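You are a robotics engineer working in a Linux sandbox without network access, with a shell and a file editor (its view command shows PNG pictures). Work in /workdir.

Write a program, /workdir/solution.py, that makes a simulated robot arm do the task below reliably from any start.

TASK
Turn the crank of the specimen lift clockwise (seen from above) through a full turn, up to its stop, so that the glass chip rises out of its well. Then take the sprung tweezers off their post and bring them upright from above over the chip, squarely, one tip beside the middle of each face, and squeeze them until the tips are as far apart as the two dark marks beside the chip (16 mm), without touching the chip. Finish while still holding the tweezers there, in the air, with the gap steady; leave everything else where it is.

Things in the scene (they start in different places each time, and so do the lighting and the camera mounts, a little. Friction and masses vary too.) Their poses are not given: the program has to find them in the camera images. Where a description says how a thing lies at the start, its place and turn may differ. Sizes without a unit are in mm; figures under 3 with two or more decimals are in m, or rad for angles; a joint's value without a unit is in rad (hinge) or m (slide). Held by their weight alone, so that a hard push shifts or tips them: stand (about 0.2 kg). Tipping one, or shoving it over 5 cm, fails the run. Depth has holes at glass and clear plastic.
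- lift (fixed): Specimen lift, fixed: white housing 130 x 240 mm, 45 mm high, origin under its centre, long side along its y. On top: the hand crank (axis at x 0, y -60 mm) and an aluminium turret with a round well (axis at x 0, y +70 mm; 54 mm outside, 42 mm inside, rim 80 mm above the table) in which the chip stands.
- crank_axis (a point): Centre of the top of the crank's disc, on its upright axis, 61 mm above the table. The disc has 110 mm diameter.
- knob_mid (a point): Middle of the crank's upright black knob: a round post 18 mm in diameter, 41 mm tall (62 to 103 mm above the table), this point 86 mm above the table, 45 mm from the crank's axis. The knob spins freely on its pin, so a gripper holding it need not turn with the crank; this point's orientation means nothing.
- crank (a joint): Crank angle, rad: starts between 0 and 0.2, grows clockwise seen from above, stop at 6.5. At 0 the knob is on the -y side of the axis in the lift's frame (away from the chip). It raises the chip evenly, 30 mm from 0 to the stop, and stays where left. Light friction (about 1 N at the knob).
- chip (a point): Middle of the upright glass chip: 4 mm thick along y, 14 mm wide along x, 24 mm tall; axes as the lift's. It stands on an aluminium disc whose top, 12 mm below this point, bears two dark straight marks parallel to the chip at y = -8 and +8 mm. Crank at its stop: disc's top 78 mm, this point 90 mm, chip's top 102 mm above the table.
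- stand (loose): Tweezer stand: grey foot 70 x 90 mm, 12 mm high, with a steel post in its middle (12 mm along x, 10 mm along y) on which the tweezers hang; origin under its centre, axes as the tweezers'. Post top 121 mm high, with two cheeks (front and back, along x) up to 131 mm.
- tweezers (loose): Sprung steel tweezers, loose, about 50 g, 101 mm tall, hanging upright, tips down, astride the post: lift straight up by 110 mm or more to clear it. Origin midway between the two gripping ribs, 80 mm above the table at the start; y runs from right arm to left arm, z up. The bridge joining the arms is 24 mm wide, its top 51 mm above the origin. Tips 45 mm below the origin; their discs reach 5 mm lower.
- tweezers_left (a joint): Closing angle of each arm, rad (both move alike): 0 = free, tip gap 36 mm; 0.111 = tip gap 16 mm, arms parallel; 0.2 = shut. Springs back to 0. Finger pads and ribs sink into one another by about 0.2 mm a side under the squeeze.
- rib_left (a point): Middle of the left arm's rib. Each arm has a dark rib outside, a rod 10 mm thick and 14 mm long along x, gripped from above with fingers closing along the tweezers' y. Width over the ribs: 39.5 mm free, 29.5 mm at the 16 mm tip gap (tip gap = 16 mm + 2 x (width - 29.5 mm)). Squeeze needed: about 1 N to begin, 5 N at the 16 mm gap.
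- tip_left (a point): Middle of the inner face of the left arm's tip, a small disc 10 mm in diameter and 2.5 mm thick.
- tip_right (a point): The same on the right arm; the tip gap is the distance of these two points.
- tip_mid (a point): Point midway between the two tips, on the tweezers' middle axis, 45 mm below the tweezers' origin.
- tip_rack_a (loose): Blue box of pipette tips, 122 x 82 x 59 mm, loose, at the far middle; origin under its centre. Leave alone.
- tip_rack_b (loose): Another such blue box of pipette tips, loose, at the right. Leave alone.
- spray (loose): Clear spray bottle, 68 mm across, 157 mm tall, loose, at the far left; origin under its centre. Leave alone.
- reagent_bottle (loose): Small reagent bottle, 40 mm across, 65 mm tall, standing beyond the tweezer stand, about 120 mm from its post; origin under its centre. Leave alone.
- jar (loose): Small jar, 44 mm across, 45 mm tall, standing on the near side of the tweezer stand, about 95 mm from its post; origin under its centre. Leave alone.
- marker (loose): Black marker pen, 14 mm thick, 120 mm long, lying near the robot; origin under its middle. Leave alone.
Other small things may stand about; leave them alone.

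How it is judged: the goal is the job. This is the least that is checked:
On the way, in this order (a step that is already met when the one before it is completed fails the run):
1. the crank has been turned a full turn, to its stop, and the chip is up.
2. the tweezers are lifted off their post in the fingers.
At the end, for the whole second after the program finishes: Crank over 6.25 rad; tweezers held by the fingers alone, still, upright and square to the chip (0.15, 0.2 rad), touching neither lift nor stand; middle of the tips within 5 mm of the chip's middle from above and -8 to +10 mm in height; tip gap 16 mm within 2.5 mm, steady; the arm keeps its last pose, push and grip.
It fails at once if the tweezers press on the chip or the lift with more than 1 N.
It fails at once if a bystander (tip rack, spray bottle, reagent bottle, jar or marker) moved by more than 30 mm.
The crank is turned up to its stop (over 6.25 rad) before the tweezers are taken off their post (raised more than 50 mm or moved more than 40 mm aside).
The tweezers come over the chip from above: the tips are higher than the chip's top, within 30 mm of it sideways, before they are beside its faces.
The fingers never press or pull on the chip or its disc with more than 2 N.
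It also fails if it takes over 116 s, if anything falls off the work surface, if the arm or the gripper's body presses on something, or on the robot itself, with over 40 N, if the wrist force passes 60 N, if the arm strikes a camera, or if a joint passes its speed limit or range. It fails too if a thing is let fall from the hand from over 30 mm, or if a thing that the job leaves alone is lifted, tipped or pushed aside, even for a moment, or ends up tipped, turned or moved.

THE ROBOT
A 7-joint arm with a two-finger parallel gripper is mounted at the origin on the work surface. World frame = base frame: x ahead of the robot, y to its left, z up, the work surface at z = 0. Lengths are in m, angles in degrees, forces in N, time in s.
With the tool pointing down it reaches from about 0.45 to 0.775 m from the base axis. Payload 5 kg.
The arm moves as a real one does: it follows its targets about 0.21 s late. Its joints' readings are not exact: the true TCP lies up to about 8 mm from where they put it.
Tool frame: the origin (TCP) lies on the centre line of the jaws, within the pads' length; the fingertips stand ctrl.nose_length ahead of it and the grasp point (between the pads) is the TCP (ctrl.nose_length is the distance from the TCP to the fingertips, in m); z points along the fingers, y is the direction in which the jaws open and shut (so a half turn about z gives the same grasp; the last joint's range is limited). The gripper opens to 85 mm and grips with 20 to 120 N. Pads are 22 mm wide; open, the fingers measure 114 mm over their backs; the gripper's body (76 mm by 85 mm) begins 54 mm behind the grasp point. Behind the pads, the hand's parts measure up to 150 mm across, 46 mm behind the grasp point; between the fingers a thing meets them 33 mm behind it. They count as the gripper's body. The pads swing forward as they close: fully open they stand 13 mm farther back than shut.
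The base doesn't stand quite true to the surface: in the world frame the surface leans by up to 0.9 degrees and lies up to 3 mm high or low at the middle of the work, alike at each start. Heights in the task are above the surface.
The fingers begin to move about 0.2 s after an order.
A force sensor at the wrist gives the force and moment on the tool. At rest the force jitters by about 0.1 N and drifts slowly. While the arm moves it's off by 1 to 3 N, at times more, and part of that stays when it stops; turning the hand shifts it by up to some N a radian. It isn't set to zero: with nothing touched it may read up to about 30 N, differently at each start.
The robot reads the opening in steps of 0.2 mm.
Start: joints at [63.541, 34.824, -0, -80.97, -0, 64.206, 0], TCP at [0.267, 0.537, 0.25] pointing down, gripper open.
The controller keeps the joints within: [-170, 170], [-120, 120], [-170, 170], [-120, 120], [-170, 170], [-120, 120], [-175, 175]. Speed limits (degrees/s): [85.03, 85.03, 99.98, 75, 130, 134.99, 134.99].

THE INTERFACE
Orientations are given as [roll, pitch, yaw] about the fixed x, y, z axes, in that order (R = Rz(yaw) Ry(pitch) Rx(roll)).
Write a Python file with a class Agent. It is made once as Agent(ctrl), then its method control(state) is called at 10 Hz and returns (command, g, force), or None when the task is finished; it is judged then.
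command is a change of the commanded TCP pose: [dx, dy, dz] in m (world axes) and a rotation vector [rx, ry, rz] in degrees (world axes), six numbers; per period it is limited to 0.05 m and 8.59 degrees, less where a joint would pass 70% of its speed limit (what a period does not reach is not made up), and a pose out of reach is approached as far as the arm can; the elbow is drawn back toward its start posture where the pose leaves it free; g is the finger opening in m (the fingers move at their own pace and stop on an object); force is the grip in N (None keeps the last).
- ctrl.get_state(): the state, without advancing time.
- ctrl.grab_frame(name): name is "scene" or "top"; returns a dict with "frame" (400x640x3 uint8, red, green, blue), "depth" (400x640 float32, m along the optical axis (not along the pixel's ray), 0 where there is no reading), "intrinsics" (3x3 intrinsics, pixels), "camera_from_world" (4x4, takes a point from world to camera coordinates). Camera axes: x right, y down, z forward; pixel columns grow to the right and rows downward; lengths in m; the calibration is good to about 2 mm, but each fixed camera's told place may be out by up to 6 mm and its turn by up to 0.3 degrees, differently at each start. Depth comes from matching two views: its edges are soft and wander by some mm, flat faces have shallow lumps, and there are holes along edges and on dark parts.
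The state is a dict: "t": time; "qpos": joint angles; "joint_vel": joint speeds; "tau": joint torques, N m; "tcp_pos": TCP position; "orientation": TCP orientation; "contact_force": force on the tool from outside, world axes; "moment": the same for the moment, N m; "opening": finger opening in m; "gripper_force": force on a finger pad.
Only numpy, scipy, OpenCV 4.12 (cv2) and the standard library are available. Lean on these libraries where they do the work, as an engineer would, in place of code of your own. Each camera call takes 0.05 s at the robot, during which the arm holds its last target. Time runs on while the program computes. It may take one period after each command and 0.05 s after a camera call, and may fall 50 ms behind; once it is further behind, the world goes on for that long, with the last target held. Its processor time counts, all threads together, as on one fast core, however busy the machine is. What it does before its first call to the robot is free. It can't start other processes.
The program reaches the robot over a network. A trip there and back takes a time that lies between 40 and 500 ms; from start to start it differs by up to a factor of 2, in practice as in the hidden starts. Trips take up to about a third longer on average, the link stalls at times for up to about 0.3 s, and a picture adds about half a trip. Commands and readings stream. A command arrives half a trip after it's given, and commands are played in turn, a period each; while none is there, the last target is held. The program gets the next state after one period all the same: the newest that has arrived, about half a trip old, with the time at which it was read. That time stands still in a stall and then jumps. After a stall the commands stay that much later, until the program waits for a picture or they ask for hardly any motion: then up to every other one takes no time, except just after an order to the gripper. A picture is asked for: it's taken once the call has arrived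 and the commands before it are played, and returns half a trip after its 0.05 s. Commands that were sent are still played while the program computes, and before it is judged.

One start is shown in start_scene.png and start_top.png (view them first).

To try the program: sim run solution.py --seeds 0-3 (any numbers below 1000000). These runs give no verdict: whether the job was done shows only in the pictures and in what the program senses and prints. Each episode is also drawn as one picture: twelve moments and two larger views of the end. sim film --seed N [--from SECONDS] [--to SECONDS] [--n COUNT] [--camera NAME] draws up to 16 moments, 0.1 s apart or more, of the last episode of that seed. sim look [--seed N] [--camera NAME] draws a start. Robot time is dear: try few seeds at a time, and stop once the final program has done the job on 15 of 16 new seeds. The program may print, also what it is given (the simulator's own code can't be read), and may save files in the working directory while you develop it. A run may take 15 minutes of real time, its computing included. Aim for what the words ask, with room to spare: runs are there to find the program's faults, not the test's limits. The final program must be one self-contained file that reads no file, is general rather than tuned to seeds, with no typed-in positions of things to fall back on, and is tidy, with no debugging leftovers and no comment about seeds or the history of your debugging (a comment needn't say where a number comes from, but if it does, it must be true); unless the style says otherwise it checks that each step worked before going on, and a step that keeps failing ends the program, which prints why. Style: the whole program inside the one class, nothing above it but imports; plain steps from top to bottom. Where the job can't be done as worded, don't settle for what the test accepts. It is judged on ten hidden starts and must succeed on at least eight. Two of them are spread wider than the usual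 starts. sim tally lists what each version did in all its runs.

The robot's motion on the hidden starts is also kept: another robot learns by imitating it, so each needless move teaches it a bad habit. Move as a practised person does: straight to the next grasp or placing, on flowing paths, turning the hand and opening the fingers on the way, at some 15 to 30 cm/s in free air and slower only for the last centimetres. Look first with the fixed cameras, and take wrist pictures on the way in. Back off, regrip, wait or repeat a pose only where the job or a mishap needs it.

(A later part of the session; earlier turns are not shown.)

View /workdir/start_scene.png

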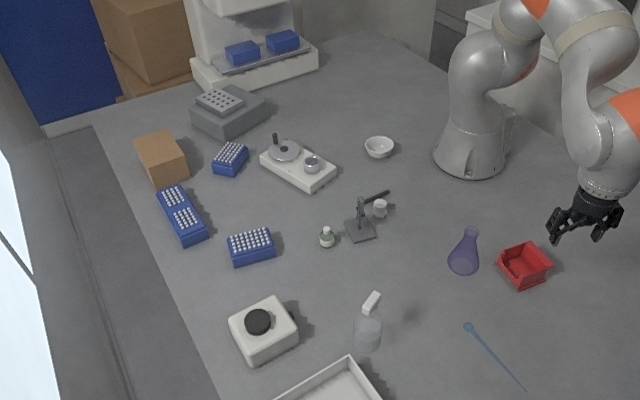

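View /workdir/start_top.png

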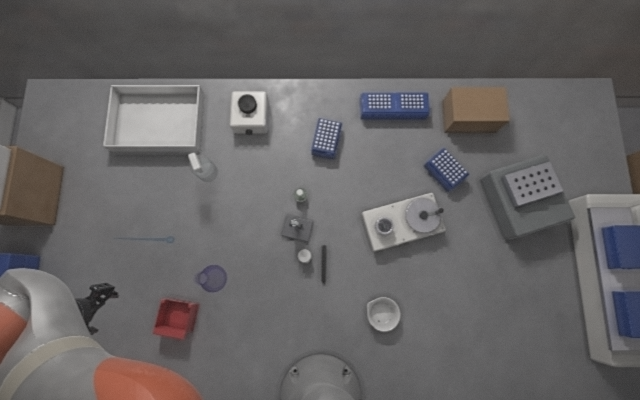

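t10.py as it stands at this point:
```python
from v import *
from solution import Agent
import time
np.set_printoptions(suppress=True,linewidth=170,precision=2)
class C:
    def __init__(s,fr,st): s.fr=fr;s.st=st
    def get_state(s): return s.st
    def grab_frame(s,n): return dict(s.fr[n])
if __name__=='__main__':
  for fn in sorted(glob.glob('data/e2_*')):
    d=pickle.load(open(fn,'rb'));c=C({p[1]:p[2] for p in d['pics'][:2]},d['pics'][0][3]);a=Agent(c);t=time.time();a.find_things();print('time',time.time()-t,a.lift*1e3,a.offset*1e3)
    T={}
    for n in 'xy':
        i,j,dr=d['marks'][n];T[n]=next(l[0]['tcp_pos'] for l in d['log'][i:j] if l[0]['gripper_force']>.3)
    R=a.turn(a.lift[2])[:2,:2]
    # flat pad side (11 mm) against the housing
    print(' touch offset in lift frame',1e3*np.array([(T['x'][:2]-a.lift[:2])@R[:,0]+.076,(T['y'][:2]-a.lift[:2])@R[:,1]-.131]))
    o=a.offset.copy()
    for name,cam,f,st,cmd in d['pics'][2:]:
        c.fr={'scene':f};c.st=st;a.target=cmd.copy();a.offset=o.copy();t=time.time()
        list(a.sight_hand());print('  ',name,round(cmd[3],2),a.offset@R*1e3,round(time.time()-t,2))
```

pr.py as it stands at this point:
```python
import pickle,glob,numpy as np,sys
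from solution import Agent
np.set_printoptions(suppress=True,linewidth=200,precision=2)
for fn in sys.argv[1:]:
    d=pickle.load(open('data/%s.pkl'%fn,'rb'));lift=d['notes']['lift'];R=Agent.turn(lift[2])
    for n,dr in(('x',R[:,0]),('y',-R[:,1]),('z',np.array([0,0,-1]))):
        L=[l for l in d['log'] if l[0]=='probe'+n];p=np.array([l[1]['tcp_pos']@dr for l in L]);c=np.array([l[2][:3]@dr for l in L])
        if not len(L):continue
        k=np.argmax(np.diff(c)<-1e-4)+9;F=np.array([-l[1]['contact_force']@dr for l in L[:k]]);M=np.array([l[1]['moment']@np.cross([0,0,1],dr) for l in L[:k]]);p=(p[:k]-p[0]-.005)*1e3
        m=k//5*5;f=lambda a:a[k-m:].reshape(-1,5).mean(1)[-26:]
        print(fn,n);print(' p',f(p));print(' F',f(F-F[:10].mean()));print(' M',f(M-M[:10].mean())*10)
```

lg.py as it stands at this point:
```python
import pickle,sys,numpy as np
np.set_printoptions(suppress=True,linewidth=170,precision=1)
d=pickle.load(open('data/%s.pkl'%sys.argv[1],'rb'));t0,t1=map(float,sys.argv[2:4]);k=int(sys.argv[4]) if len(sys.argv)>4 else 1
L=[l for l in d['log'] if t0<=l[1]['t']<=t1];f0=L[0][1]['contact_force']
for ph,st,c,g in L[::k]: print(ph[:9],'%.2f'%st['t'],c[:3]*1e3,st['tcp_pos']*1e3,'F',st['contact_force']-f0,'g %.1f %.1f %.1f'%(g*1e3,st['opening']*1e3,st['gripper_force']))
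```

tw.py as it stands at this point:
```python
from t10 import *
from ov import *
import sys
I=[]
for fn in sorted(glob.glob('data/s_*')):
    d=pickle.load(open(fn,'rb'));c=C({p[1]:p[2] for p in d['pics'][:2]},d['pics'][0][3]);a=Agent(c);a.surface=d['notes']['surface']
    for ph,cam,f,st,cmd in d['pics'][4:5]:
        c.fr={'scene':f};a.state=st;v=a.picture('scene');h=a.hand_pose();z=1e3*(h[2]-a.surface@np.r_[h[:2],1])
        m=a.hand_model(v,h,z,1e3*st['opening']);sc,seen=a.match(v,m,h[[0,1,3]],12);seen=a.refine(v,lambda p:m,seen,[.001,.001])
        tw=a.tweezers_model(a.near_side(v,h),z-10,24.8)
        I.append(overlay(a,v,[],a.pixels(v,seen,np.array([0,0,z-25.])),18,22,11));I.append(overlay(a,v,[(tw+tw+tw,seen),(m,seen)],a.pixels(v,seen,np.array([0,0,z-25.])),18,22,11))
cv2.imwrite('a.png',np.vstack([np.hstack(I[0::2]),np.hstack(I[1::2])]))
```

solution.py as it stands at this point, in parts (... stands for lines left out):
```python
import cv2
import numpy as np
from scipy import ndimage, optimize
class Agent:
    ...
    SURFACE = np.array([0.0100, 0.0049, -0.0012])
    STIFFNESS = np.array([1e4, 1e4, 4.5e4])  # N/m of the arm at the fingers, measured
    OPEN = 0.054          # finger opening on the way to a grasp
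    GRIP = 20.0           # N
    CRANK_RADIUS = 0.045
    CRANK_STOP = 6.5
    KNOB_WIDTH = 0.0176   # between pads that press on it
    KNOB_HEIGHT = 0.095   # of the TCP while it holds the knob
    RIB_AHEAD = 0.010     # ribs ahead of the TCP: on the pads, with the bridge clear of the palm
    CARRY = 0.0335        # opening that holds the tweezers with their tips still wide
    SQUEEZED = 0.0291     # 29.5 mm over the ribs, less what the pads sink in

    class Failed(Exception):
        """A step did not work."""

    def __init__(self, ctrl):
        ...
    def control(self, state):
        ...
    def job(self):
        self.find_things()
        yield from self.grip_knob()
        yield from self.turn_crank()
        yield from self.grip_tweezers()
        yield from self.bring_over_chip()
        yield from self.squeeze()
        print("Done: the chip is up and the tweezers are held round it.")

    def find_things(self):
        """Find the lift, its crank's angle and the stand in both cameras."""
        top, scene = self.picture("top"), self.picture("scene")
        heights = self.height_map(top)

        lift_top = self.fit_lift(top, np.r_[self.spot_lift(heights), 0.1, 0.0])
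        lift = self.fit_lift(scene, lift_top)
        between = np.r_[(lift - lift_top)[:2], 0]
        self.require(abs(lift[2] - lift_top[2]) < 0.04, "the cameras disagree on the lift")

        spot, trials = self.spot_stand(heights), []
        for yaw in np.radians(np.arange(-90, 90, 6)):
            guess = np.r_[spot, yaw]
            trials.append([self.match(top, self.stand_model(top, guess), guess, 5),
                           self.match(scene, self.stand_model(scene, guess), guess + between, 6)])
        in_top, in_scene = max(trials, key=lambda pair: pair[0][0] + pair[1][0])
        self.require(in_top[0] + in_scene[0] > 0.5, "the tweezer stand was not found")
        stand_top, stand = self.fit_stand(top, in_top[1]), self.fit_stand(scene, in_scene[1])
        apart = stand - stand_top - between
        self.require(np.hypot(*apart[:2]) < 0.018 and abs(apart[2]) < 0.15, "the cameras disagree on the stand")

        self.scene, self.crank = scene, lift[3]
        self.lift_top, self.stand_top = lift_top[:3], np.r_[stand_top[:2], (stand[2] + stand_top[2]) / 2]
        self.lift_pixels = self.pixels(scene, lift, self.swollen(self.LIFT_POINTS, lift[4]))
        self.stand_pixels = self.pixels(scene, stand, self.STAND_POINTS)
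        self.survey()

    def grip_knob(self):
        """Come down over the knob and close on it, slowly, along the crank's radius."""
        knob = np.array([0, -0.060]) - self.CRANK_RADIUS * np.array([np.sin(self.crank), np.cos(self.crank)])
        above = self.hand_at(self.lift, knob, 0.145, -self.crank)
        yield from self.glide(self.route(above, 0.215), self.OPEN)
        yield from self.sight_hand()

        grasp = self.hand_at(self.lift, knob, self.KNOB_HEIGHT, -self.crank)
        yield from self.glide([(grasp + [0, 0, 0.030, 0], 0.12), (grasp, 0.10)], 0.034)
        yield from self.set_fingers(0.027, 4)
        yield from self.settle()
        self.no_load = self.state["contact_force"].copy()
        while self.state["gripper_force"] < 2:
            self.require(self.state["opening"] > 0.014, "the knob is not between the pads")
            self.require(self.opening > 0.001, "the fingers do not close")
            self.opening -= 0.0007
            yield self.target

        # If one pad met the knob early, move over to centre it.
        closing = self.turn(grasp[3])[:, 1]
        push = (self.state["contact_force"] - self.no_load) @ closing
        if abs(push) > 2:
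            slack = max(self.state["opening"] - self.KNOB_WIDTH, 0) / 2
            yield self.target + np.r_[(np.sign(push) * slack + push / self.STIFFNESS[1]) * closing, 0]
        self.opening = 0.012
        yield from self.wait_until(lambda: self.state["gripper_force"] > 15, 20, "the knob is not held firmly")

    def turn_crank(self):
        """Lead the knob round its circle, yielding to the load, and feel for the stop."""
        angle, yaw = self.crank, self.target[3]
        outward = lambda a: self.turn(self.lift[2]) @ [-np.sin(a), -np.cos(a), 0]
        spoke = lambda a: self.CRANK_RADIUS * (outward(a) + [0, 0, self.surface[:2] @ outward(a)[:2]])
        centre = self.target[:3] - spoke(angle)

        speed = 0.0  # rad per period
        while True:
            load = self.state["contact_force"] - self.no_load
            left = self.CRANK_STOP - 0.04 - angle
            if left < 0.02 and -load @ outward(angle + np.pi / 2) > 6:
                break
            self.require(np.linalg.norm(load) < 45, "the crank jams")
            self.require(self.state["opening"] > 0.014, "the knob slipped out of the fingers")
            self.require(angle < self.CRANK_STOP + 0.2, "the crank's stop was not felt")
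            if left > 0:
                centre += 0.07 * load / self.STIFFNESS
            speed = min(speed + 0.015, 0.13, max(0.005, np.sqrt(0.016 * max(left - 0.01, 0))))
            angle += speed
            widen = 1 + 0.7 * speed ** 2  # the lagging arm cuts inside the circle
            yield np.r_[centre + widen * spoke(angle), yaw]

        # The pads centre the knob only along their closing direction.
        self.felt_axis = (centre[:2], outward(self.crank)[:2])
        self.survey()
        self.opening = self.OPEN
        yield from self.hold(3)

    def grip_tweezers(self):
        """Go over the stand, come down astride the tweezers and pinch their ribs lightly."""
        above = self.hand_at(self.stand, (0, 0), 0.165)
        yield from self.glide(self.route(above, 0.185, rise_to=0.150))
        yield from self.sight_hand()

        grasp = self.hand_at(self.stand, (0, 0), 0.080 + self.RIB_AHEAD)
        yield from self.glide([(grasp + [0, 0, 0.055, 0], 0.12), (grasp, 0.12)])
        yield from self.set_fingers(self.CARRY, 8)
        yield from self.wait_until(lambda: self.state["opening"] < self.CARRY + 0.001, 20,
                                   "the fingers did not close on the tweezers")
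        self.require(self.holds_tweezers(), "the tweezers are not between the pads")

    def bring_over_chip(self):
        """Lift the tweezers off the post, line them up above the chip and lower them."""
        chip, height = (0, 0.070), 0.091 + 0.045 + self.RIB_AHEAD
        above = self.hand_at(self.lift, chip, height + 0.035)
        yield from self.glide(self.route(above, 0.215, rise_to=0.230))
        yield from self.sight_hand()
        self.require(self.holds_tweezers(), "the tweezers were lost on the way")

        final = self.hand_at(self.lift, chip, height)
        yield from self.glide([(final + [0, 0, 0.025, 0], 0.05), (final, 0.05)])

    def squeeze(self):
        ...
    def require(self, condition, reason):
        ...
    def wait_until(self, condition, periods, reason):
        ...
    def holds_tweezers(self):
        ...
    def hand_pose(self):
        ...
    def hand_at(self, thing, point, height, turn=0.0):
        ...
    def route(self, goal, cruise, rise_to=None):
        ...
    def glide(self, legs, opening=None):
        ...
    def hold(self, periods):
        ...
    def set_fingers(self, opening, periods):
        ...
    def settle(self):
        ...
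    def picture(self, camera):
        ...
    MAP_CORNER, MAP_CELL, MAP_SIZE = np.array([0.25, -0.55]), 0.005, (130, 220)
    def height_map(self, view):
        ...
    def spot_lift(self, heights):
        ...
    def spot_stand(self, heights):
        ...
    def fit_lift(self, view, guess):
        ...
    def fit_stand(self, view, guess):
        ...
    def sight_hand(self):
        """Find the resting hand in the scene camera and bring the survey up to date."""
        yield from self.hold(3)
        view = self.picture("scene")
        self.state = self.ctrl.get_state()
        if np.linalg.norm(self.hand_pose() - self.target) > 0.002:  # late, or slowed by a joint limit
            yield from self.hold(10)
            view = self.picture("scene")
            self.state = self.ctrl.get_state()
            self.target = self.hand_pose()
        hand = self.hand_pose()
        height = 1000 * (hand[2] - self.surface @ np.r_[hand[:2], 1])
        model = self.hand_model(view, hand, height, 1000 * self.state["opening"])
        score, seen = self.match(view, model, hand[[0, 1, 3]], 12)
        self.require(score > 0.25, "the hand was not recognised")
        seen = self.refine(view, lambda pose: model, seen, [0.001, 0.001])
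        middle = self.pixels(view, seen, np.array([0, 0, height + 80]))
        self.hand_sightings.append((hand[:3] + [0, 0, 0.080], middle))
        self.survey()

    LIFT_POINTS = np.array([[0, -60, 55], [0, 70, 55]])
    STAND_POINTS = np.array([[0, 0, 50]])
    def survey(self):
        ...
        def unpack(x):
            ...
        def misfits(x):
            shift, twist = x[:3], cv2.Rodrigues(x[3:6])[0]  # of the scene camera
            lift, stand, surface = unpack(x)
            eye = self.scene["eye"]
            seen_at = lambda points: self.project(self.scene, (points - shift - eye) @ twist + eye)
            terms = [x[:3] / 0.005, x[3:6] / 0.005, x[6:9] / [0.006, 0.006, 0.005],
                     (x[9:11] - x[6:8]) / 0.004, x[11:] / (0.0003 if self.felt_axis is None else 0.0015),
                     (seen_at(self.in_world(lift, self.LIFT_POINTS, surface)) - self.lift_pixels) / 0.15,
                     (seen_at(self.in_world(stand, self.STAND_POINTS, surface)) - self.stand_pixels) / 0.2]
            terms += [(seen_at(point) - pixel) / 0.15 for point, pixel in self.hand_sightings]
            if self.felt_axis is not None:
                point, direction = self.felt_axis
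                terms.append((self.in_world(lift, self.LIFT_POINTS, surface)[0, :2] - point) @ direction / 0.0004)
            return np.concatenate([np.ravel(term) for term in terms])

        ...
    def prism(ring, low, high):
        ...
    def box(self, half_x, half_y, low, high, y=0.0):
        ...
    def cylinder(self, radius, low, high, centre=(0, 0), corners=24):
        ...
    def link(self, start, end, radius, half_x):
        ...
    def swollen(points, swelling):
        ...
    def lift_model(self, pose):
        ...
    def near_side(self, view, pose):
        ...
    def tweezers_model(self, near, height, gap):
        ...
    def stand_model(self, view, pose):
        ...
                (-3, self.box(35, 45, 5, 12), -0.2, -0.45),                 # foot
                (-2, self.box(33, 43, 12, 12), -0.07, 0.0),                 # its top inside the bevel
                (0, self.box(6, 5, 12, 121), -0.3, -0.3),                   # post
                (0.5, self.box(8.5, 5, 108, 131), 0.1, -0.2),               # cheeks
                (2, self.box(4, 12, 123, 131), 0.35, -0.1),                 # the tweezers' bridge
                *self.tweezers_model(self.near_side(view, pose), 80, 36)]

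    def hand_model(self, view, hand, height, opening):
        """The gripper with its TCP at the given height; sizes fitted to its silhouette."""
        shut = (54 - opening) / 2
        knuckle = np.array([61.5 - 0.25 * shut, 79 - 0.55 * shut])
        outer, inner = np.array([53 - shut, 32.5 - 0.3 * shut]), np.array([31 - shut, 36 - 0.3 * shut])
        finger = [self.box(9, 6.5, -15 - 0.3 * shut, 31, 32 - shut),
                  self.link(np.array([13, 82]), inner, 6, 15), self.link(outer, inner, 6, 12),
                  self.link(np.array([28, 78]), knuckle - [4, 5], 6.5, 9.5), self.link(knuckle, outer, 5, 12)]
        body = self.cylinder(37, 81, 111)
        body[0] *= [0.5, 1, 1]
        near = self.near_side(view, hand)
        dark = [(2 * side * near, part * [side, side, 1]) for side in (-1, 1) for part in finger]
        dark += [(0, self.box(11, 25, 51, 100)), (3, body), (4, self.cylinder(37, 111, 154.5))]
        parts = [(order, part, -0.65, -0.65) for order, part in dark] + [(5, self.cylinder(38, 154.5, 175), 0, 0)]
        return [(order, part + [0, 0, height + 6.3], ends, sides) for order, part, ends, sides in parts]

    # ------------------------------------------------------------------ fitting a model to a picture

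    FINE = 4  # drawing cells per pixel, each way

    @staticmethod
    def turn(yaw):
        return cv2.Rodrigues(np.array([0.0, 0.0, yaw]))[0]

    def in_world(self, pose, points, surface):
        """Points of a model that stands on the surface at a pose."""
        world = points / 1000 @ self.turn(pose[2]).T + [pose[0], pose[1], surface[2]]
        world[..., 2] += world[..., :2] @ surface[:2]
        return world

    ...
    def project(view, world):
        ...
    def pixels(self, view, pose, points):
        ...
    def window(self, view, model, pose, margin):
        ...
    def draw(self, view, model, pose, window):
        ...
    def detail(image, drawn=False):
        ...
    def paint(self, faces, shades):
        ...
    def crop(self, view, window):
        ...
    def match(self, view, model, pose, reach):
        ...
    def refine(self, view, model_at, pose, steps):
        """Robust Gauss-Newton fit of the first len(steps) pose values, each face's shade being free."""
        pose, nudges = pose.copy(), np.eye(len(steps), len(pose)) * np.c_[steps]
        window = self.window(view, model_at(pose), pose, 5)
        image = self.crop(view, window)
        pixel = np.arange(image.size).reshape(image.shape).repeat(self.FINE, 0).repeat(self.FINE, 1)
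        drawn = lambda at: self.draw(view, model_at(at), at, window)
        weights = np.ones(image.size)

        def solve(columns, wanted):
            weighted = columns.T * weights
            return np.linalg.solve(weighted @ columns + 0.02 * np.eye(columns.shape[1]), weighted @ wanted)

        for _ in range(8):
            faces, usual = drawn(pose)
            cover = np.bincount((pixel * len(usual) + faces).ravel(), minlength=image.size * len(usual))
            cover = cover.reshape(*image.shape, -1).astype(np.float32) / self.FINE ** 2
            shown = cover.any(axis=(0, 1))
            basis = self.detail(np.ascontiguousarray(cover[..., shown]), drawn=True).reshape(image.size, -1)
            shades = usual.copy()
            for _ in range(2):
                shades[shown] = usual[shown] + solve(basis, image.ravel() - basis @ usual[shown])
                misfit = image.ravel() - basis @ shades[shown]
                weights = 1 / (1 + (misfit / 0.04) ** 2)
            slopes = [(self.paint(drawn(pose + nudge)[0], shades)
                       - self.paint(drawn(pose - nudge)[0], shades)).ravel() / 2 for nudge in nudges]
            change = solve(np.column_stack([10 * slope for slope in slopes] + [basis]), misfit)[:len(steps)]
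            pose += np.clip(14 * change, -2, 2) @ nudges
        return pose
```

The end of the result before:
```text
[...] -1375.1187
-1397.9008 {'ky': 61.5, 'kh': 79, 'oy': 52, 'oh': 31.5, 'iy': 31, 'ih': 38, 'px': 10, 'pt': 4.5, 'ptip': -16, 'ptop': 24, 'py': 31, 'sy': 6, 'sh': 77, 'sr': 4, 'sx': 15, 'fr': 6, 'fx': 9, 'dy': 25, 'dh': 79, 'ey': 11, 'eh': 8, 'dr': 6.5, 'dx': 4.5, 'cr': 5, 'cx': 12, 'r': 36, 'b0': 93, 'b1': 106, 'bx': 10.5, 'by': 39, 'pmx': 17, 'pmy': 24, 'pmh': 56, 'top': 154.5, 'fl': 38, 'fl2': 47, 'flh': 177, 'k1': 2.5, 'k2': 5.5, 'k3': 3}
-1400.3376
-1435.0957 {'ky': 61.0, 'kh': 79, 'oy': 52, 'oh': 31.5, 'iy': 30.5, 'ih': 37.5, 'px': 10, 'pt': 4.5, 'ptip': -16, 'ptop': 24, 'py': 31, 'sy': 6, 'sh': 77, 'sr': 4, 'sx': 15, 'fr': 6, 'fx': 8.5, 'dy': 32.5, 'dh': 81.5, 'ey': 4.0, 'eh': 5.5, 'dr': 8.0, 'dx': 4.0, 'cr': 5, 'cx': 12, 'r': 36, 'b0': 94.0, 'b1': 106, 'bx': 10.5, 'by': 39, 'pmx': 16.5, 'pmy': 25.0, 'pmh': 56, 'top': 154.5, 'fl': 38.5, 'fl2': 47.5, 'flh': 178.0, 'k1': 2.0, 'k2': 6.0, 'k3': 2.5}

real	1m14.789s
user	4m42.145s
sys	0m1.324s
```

```bash
cd /workdir; python3 - <<'E'
s=open('solution.py').read()
def sub(a,b,new):
    global s
    i=s.index(a);j=s.index(b,i);s=s[:i]+new+s[j:]
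sub("    def hand_model","    # ------------------------------------------------------------------ fitting",'''    def hand_model(self, view, hand, height, opening):
        """The gripper with its TCP at the given height; sizes fitted to its look in the camera."""
        shut = (54 - opening) / 2
        knuckle = np.array([61 - 0.2 * shut, 86 - 0.6 * shut])
        swing = shut * np.array([1, 0.25])
        outer, inner = [52, 38.5] - swing, [30.5, 44.5] - swing
        finger = [self.box(10, 4.5, -9 - swing[1], 31, 31 - shut),
                  self.link(np.array([6, 84]), inner, 4, 15),
                  self.link(outer, inner, 6, 8.5),
                  self.link(np.array([32.5, 88.5]), knuckle - [4, 5.5], 8, 4),
                  self.link(knuckle, outer, 5, 12)]
        neck, flange = self.cylinder(36, 101, 113), self.cylinder(38.5, 161.5, 185)
        neck[0] *= [0.29, 1.08, 1]
        flange[1] *= [1.23, 1.23, 1]
        near = self.near_side(view, hand)
        dark = [(2 * side * near, part * [side, side, 1]) for side in (-1, 1) for part in finger]
        dark += [(0, self.box(16.5, 25, 63, 107)), (3, neck), (4, self.cylinder(36, 113, 161.5))]
        parts = [(order, part, -0.65, -0.65) for order, part in dark] + [(5, flange, 0, 0)]
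        return self.shifted(parts, [0, 0, height])

    @staticmethod
    def shifted(model, shift):
        return [(order, part + shift, ends, sides) for order, part, ends, sides in model]

''')
s=s.replace("""        self.survey()

    LIFT_POINTS""",'''        self.survey()
        return view, seen, model, height

    def tweezers_offset(self, view, seen, hand_model, height):
        """How far the held tweezers sit off the hand's axis, across the camera's line of sight."""
        sight = seen[:2] - view["eye"][:2]
        across = np.array([-sight[1], sight[0], 0]) / np.linalg.norm(sight)
        gap = 16 + 2000 * (self.state["opening"] - self.SQUEEZED)
        tweezers = self.tweezers_model(self.near_side(view, seen), height - 1000 * self.RIB_AHEAD, gap)
        in_hand = 1000 * across @ self.turn(seen[2])
        model_at = lambda pose: hand_model + self.shifted(tweezers, pose[3] * in_hand)
        offset = self.refine(view, model_at, np.r_[seen, 0.0], [0, 0, 0, 0.001])[3]
        return np.clip(offset, -0.004, 0.004) * across

    LIFT_POINTS''')
s=s.replace("""pose, nudges = pose.copy(), np.eye(len(steps), len(pose)) * np.c_[steps]""","""pose, nudges = pose.copy(), np.diag(steps)[np.nonzero(steps)]""").replace("misfit)[:len(steps)]","misfit)[:len(nudges)]").replace("seen, [0.001, 0.001])","seen, [0.001, 0.001, 0])")
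s=s.replace("fit of the first len(steps) pose values, each face's shade being free.","fit of the pose values with a non-zero step; each face's shade is free.")
s=s.replace("""        yield from self.sight_hand()
        self.require(self.holds_tweezers(), "the tweezers were lost on the way")

        final = self.hand_at(self.lift, chip, height)
""","""        sighting = yield from self.sight_hand()
        self.require(self.holds_tweezers(), "the tweezers were lost on the way")

        final = self.hand_at(self.lift, chip, height) - np.r_[self.tweezers_offset(*sighting), 0]
""").replace("height + 0.035","height + 0.040").replace("else 0.0015","else 0.0007")
open('solution.py','w').write(s)
s=open('dev_tail.py').read()
s=s.replace("    def save(","""    def tweezers_offset(s,*a):
        s.off=Base.tweezers_offset(s,*a);print('  in hand (lift frame)',(s.off@s.turn(s.lift[2])*1e3).round(1));return s.off
    def save(""")
open('dev_tail.py','w').write(s)
E
python3 ba.py; python3 ba2.py; cat > tw2.py <<'E'
from t10 import *
def run(g):
    try:
        while 1: next(g)
    except StopIteration as e: return e.value
for fn in sorted(glob.glob('data/s_*')):
    d=pickle.load(open(fn,'rb'));c=C({p[1]:p[2] for p in d['pics'][:2]},d['pics'][0][3]);a=Agent(c);a.find_things();out=[]
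    for ph,cam,f,st,cmd in d['pics'][2:7]:
        c.fr={'scene':f};c.st=a.state=st;a.target=cmd.copy();s=run(a.sight_hand())
        if ph=='grip_knob':
            t,u=d['notes']['felt'];r=(t-a.in_world(a.lift,a.LIFT_POINTS,a.surface)[0,:2])@u;a.felt_axis=(t,u)
        if ph in('bring_over_chip','end'): out.append((a.tweezers_offset(*s)@a.turn(a.lift[2]))[:2]*1e3)
        if ph=='bring_over_chip':cost=a.cost;dl=(a.lift-d['notes']['lift'])*1e3
    print(fn,'knob res %.1f cost %.1f'%(r*1e3,cost),dl,*out)
E
python3 tw2.py
```

```text
data/e1_523.pkl cam [2.21 2.75 0.17] [0.11 0.14 0.01] lift [ 0.    0.04 -0.   -0.03] touch [] hand [-0.08 -0.07  0.04  0.11  0.03 -0.03]
data/e1_609.pkl cam [-3.3  -0.47  2.25] [-0.11 -0.01  0.06] lift [ 0.01  0.01 -0.01 -0.01] touch [] hand [ 0.05 -0.05  0.   -0.09 -0.05  0.13]
data/e2_507.pkl cam [1.45 0.8  1.1 ] [ 0.14 -0.05 -0.17] lift [-0.01  0.14 -0.04  0.01] touch [0.29 0.33] hand [ 0.1   0.07 -0.05 -0.07  0.12 -0.03  0.   -0.02]
data/e2_542.pkl cam [ 1.28 -0.47  4.38] [-0.18  0.04  0.01] lift [-0.   -0.04  0.05  0.13] touch [-0.1   0.37] hand [ 0.07 -0.04 -0.04 -0.05 -0.13 -0.11 -0.09  0.04]
data/e2_588.pkl cam [-1.27 -4.43 -0.69] [ 0.03 -0.22  0.  ] lift [-0.01 -0.09  0.11  0.04] touch [-0.37  0.12] hand [-0.14 -0.09 -0.06  0.11  0.1   0.06  0.05  0.08]
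data/s_252_76.pkl cam [ 0.05 -1.07 -0.22] [ 0.15 -0.04 -0.1 ] lift [ 0.03  0.09 -0.01  0.02] touch [-0.31] hand [-0.08  0.18  0.07 -0.1  -0.03  0.01  0.02 -0.18]
data/s_264_63.pkl cam [ 0.65  3.63 -3.37] [-0.01  0.22  0.03] lift [-0.   -0.06 -0.02 -0.16] touch [0.68] hand [ 0.04  0.23 -0.14 -0.09  0.08  0.05  0.02  0.04]
data/s_271_100.pkl cam [-0.96 -1.41  4.1 ] [-0.15  0.1  -0.01] lift [-0.03 -0.09  0.03  0.11] touch [-0.09] hand [-0.01  0.17 -0.03 -0.06  0.07 -0.01 -0.04 -0.13]
data/s_292_-106.pkl cam [-3.84 -3.99 -2.7 ] [ 0.02 -0.11  0.03] lift [-0.09 -0.14  0.03  0.01] touch [0.32] hand [ 0.1   0.09 -0.01 -0.09 -0.03  0.1  -0.01  0.03]
dz rho tau rs f tiltr tiltt dzshut rot3 camz [ 0.54 -1.58  0.55  4.77  1.    8.58 -5.83 -0.42  0.8   3.49 -6.58 10.23] 33.4498186921184
[0.78 1.12 1.   2.14 2.44 6.13 6.54 0.32 2.07 1.37 1.6  3.58]
data/s_252_76.pkl knob res -1.0 cost 6.7 [-0.16 -0.03  0.25] [-0.94  0.41] [-1.8  0.8] [-1.86  0.83]
data/s_264_63.pkl knob res 1.4 cost 6.8 [ 0.47 -0.15 -0.41] [-0.59  0.21] [-0.7   0.25] [-0.83  0.29]
data/s_271_100.pkl knob res -0.2 cost 8.1 [ 0.29 -0.2  -0.23] [-0.86  0.42] [-0.72  0.35] [-0.64  0.31]
data/s_292_-106.pkl knob res 2.8 cost 3.4 [ 0.41  0.07 -0.8 ] [ 2.22 -1.3 ] [ 2.77 -1.62] [ 2.79 -1.64]
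```

```bash
cd /workdir; sed -i 's|terms = \[x\[:3\] / 0.005, x\[3:6\] / 0.005,|terms = [x[:3] / 0.007, x[3:6] / 0.007,|' solution.py
cat > probe_tail.py <<'E'

Dev=Agent
class Agent(Dev):
    def creep(s,name,point,height,d):
        R=s.turn(s.lift[2]);d=R@d;z=height+.045+s.RIB_AHEAD
        goal=s.hand_at(s.lift,point,z)-np.r_[s.off,0];up=s.target.copy();up[2]=.175
        start=goal-np.r_[d*.005,0];over=start.copy();over[2]=.175
        yield from s.glide([(up,.1),(over,.1),(start+[0,0,.02,0],.1),(start,.05)]);yield from s.hold(12)
        s.phase='probe'+name;M=[];P=[]
        for k in range(200):
            M.append(s.state['moment']@np.cross([0,0,1],d));P.append((s.state['tcp_pos']-goal[:3])@d)
            if k>8 and M[-1]-np.median(M[-14:-4])>.028: break
            yield s.target+np.r_[d*.00005,0]
        print('  PROBE',name,'tip error %.1f mm'%(-P[-3]*1e3*(1 if name=='x' else -1)))
        yield s.target-np.r_[d*.002,0]
        yield from s.glide([(start,.05)]);s.save()
    def extra(s):
        yield from s.creep('x',(-.070,.07),.038,[1,0,0])
        yield from s.creep('y',(0,.1305),.038,[0,-1,0])
E
cat solution.py dev_tail.py probe_tail.py > probe.py; sim run probe.py --seeds 6-9 | grep -v drawn
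sed 's/RIB_AHEAD = 0.010/RIB_AHEAD = 0.016/' solution.py | cat - dev_tail.py > m1.py; sed 's/RIB_AHEAD = 0.010/RIB_AHEAD = 0.005/' solution.py | cat - dev_tail.py > m2.py; sim run m1.py --seeds 10| grep -v drawn; sim run m2.py --seeds 11| grep -v drawn
```

```text
seed 6: ran (60.74 s, 1.18 s of it while the program computed)
  peaks (forces smoothed over 0.04 s; joint_speed as a share of its limit): {'wrist_N': 20.1, 'joint_speed': 0.41}
  printed:
    s_319_115 [ 0.643  0.233 -0.084] 0.073 [ 0.543 -0.092 -0.336]
      grip_knob       t 6.0 dlift [ 4.1 -0.7  0.4] dstand [ 4.5 -0.6] rise -0.0 cost 1.8
      turn_crank      t 17.8 dlift [0.2 0.8 0.3] dstand [0.3 0.6] rise 0.1 cost 2.0
      crank load max 8.5 ticks 82
      grip_tweezers   t 21.2 dlift [ 0.5 -0.1 -1.7] dstand [-0.3  0.8] rise 0.1 cost 2.6
      bring_over_chip t 28.3 dlift [-0.4  0.   0.6] dstand [0.  0.7] rise 0.1 cost 3.6
      in hand (lift frame) [ 0.4 -0.3  0. ]
      done 31.0 0.02916 4.98
      PROBE x tip error -2.5 mm
      PROBE y tip error -4.9 mm
seed 7: ran (62.58 s, 1.25 s of it while the program computed)
  peaks (forces smoothed over 0.04 s; joint_speed as a share of its limit): {'wrist_N': 22.73, 'joint_speed': 0.33}
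  printed:
    s_303_-67 [ 0.607 -0.136 -0.193] 0.125 [0.504 0.271 0.413]
      grip_knob       t 7.5 dlift [4.8 1.  0.5] dstand [4.6 0.4] rise -0.0 cost 1.7
      turn_crank      t 19.3 dlift [-1.  -2.3 -0.3] dstand [-0.4 -3.1] rise -0.5 cost 2.8
      crank load max 8.8 ticks 83
      grip_tweezers   t 23.9 dlift [ 0.3 -0.  -0.1] dstand [0.7 1.1] rise -0.7 cost 3.2
      bring_over_chip t 30.9 dlift [ 0.5 -0.2 -0.6] dstand [0.8 0.5] rise -0.8 cost 4.5
      in hand (lift frame) [ 2.  -0.5  0. ]
      done 33.8 0.02916 4.98
      PROBE x tip error 0.7 mm
      PROBE y tip error -2.3 mm
seed 8: ran (63.68 s, 1.21 s of it while the program computed)
  peaks (forces smoothed over 0.04 s; joint_speed as a share of its limit): {'wrist_N': 25.83, 'joint_speed': 0.32}
  printed:
    s_256_92 [0.514 0.185 0.2  ] 0.066 [ 0.632 -0.082 -0.198]
      grip_knob       t 5.8 dlift [ 1.2 -0.4  0.1] dstand [ 1.3 -0.3] rise -0.0 cost 0.3
      turn_crank      t 17.6 dlift [0.4 2.1 1.3] dstand [1.2 1.8] rise 0.4 cost 1.7
      crank load max 25.7 ticks 83
      grip_tweezers   t 20.9 dlift [ 1.1  0.1 -3.3] dstand [-0.8 -1.2] rise 0.5 cost 3.9
      bring_over_chip t 27.5 dlift [-1.1 -0.1  2.6] dstand [0.3 0.9] rise 0.5 cost 6.8
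      in hand (lift frame) [ 0.1 -0.2  0. ]
      done 30.3 0.02916 4.98
      PROBE x tip error -1.1 mm
      PROBE y tip error -1.4 mm
seed 9: ran (62.73 s, 1.2 s of it while the program computed)
  peaks (forces smoothed over 0.04 s; joint_speed as a share of its limit): {'wrist_N': 17.15, 'joint_speed': 0.34}
  printed:
    s_263_-118 [ 0.525 -0.237  0.192] -0.005 [0.554 0.182 0.579]
      grip_knob       t 7.2 dlift [-2.4 -4.9  0.3] dstand [-2.2 -3.8] rise 0.0 cost 1.4
      turn_crank      t 18.8 dlift [-0.4 -2.  -0.5] dstand [-0.2 -2.5] rise -0.3 cost 2.2
      crank load max 17.7 ticks 82
      grip_tweezers   t 23.1 dlift [ 0.5  0.1 -0.8] dstand [1.5 0.9] rise -0.3 cost 2.6
      bring_over_chip t 29.7 dlift [-0.1 -0.   0.1] dstand [-0.1  0.1] rise -0.3 cost 2.8
      in hand (lift frame) [ 1.2 -1.   0. ]
      done 32.5 0.02916 4.98
      PROBE x tip error 1.1 mm
      PROBE y tip error -0.8 mm
4 run
seed 10: ran (35.82 s, 1.24 s of it while the program computed)
  peaks (forces smoothed over 0.04 s; joint_speed as a share of its limit): {'wrist_N': 20.76, 'joint_speed': 0.4}
  printed:
    s_250_69 [ 0.502  0.14  -0.249] 0.02 [ 0.626 -0.145  0.247]
      grip_knob       t 6.8 dlift [ 2.4 -2.4  0.5] dstand [ 2.6 -2.5] rise 0.0 cost 0.7
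      turn_crank      t 18.8 dlift [0.  0.1 0. ] dstand [0.1 0.1] rise 0.0 cost 0.7
      crank load max 12.4 ticks 82
      grip_tweezers   t 22.5 dlift [ 0.9 -0.2 -0.1] dstand [ 0.8 -1.8] rise -0.1 cost 2.0
      bring_over_chip t 29.6 dlift [-0.2  0.   0.8] dstand [0.3 0.6] rise -0.1 cost 2.8
      in hand (lift frame) [-0.9  0.4  0. ]
      done 32.5 0.02916 4.97
1 run
seed 11: ran (37.56 s, 1.26 s of it while the program computed)
  peaks (forces smoothed over 0.04 s; joint_speed as a share of its limit): {'wrist_N': 21.27, 'joint_speed': 0.37}
  printed:
    s_256_129 [ 0.513  0.259 -0.328] 0.056 [ 0.395 -0.237 -0.581]
      grip_knob       t 6.8 dlift [8.4 1.  0.5] dstand [9.1 1.6] rise -0.0 cost 3.0
      turn_crank      t 19.0 dlift [0.9 1.7 0.5] dstand [1.2 1.2] rise 0.2 cost 3.9
      crank load max 17.5 ticks 83
      grip_tweezers   t 23.2 dlift [ 0.5 -0.3 -2.4] dstand [-1.3  0.9] rise 0.2 cost 4.9
      bring_over_chip t 31.2 dlift [ 0.2 -0.2  0.4] dstand [0.9 1. ] rise 0.4 cost 8.4
      in hand (lift frame) [ 0.5 -0.2  0. ]
      done 34.2 0.02916 5.15
1 run
```

```bash
cd /workdir; python3 pr.py s_319_115 s_303_-67 s_256_92; python3 lg.py s_319_115 22.3 25; sed -i 's/for fn in sorted(glob.glob(.data\/s_\*.)):/for fn in ["data\/s_%s.pkl"%k for k in sys.argv[1:]]:/' tw.py; python3 tw.py 319_115 303_-67 256_92 263_-118
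```

View /workdir/a.png

```text
s_319_115 x
 p [-3.41 -3.17 -2.92 -2.66 -2.39 -2.15 -1.93 -1.67 -1.43 -1.17 -0.93 -0.67 -0.43 -0.17  0.11  0.35  0.6   0.83  1.08  1.34  1.58  1.84  2.09  2.36  2.61  2.31]
 F [ 0.29  0.29  0.31  0.23  0.23  0.29  0.11 -0.03 -0.13 -0.12 -0.14 -0.23 -0.27 -0.16 -0.04 -0.09 -0.18 -0.01  0.08  0.04  0.08  0.07 -0.08 -0.07  0.07  0.07]
 M [ 0.13  0.14  0.15  0.08  0.12  0.15  0.02  0.1   0.03 -0.01  0.01  0.01  0.01  0.01  0.03 -0.01  0.01  0.05  0.07  0.02 -0.    0.01 -0.04 -0.05  0.21  0.24]
s_319_115 y
 p [-5.   -4.88 -4.95]
 F [-0.05  0.26  0.38]
 M [-0.1   0.42  0.64]
s_303_-67 x
 p [-5.   -4.88 -4.62 -4.39 -4.13 -3.88 -3.64 -3.36 -3.16 -2.86 -2.61 -2.35 -2.1  -1.88 -1.62 -1.35 -1.13 -0.88 -0.65 -0.74]
 F [-0.03  0.05 -0.06 -0.07 -0.11  0.03  0.1   0.11  0.2   0.33  0.14  0.15  0.06  0.02  0.03  0.05  0.04 -0.04  0.22  0.05]
 M [ 0.    0.04 -0.03 -0.   -0.01 -0.02  0.04  0.03  0.07  0.06  0.02  0.08  0.03  0.04  0.06  0.06  0.05  0.01  0.36  0.38]
s_303_-67 y
 p [-5.   -4.89 -4.66 -4.43 -4.14 -3.89 -3.69 -3.39 -3.15 -2.89 -2.66 -2.41 -2.19 -2.25]
 F [ 0.02 -0.02 -0.11  0.    0.01 -0.03 -0.02  0.17  0.15  0.04  0.07 -0.04  0.15  0.57]
 M [ 0.01 -0.03 -0.05 -0.   -0.03 -0.06 -0.02  0.03 -0.03 -0.01 -0.05 -0.    0.43  1.29]
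s_256_92 x
 p [-4.81 -4.57 -4.31 -4.07 -3.82 -3.57 -3.32 -3.07 -2.82 -2.57 -2.32 -2.07 -1.83 -1.57 -1.32 -1.07 -0.81 -0.57 -0.3  -0.06  0.19  0.43  0.67  0.92  1.19  0.44]
 F [-0.01 -0.02  0.06  0.06  0.21  0.14  0.08  0.15  0.23  0.15  0.02  0.15  0.15  0.18  0.08  0.06  0.04 -0.08 -0.03  0.14  0.2   0.03 -0.06 -0.15 -0.05 -0.06]
 M [-0.04 -0.02  0.05  0.02 -0.02 -0.03 -0.    0.02 -0.03 -0.   -0.02 -0.03 -0.03 -0.   -0.04  0.01 -0.01 -0.    0.   -0.04 -0.05 -0.02 -0.02 -0.06  0.23  0.09]
s_256_92 y
 p [-4.99 -4.81 -4.57 -4.31 -4.06 -3.83 -3.58 -3.32 -3.07 -2.82 -2.57 -2.32 -2.07 -1.82 -1.57 -1.33 -1.8 ]
 F [ 0.01  0.04 -0.02 -0.    0.   -0.02 -0.03 -0.18 -0.25 -0.3  -0.27 -0.27 -0.26 -0.34 -0.31 -0.13 -0.03]
 M [-0.01  0.   -0.01  0.01 -0.02  0.05  0.01 -0.05 -0.02 -0.04 -0.06 -0.06 -0.1  -0.02 -0.04  0.53  0.61]
grip_twee 22.37 [547.4 -91.6  94. ] [547.6 -91.9 146. ] F [0. 0. 0.] g 54.0 53.9 0.0
grip_twee 22.49 [547.4 -91.6  93.9] [547.6 -91.8 135.6] F [ 0.4  0.9 -0.6] g 54.0 53.9 0.0
grip_twee 22.58 [547.4 -91.6  93.9] [547.6 -91.7 126.3] F [ 0.7  0.5 -0.8] g 51.4 53.9 0.0
grip_twee 22.68 [547.4 -91.6  93.9] [547.5 -91.7 116.4] F [ 0.3  1.5 -1.9] g 48.9 53.9 0.0
grip_twee 22.78 [547.4 -91.6  93.9] [547.5 -91.6 108. ] F [ 1.   0.7 -0.3] g 46.3 53.9 0.0
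grip_twee 22.87 [547.4 -91.6  93.9] [547.4 -91.6 102.6] F [ 0.7  1.1 -0.9] g 43.8 53.9 0.0
grip_twee 22.98 [547.4 -91.6  93.9] [547.4 -91.6  97.7] F [ 0.4  1.1 -0.6] g 41.2 53.9 0.0
grip_twee 23.08 [547.4 -91.6  93.9] [547.4 -91.6  95.6] F [ 0.5  0.2 -0.7] g 38.6 53.9 0.0
grip_twee 23.18 [547.4 -91.6  93.9] [547.4 -91.6  94.7] F [ 0.4  0.1 -0.8] g 36.1 53.9 0.0
grip_twee 23.27 [547.4 -91.6  93.9] [547.4 -91.6  94.2] F [ 0.5  0.3 -0.5] g 33.5 51.8 0.0
grip_twee 23.38 [547.4 -91.6  93.9] [547.4 -91.6  94. ] F [ 0.4  0.2 -0.4] g 33.5 49.1 0.0
grip_twee 23.47 [547.4 -91.6  93.9] [547.4 -91.6  94. ] F [ 0.5  0.2 -0.3] g 33.5 46.7 0.0
grip_twee 23.58 [547.4 -91.6  93.9] [547.4 -91.6  93.9] F [ 0.4  0.2 -0.3] g 33.5 44.0 0.0
grip_twee 23.68 [547.4 -91.6  93.9] [547.4 -91.6  93.9] F [ 0.5  0.2 -0.4] g 33.5 41.3 0.0
grip_twee 23.77 [547.4 -91.6  93.9] [547.4 -91.6  93.9] F [0.4 0.2 0.4] g 33.5 38.9 1.3
grip_twee 23.87 [547.4 -91.6  93.9] [547.4 -91.6  93.9] F [0.4 0.4 0.8] g 33.5 36.4 2.3
bring_ove 23.97 [547.4 -91.6  94.5] [547.5 -91.6  94. ] F [0.5 0.3 1.4] g 33.5 34.0 3.2
bring_ove 24.06 [547.4 -91.6  96.9] [547.5 -91.6  94. ] F [0.5 0.4 1.3] g 33.5 33.5 3.1
bring_ove 24.16 [547.4 -91.6 102.5] [547.5 -91.6  94. ] F [0.5 0.3 1.3] g 33.5 33.5 3.1
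bring_ove 24.26 [547.4 -91.6 111.9] [547.5 -91.6  94. ] F [0.5 0.4 1.3] g 33.5 33.5 3.1
bring_ove 24.35 [547.4 -91.6 124.5] [547.5 -91.6  94. ] F [0.5 0.4 1.2] g 33.5 33.5 3.1
bring_ove 24.48 [547.4 -91.6 138.9] [547.5 -91.6  94. ] F [0.4 0.3 1.2] g 33.5 33.5 3.1
bring_ove 24.57 [547.4 -91.6 153.9] [547.4 -91.6  94. ] F [ 0.6  0.2 -0.4] g 33.5 33.5 3.3
bring_ove 24.62 [547.4 -91.6 168.9] [547.4 -91.6  94.2] F [ 0.6  0.6 -1.2] g 33.5 33.5 3.3
bring_ove 24.72 [547.4 -91.6 183.9] [547.4 -91.6  95.2] F [ 0.   0.3 -1.3] g 33.5 33.5 3.3
bring_ove 24.88 [547.6 -90.8 198.3] [547.3 -91.6 101.1] F [ 0.9  0.3 -2.1] g 33.5 33.5 3.3
bring_ove 24.97 [548.6 -87.1 210.8] [547.4 -91.6 107.9] F [ 1.3  0.2 -2. ] g 33.5 33.5 3.3
Traceback (most recent call last):
  File "/workdir/tw.py", line 9, in <module>
    m=a.hand_model(v,h,z,1e3*st['opening']);sc,seen=a.match(v,m,h[[0,1,3]],12);seen=a.refine(v,lambda p:m,seen,[.001,.001])
                                                                                    ~~~~~~~~^^^^^^^^^^^^^^^^^^^^^^^^^^^^^^^
  File "/workdir/solution.py", line 547, in refine
    slopes = [(self.paint(drawn(pose + nudge)[0], shades)
                                ~~~~~^~~~~~~
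ValueError: operands could not be broadcast together with shapes (3,) (2,)
```

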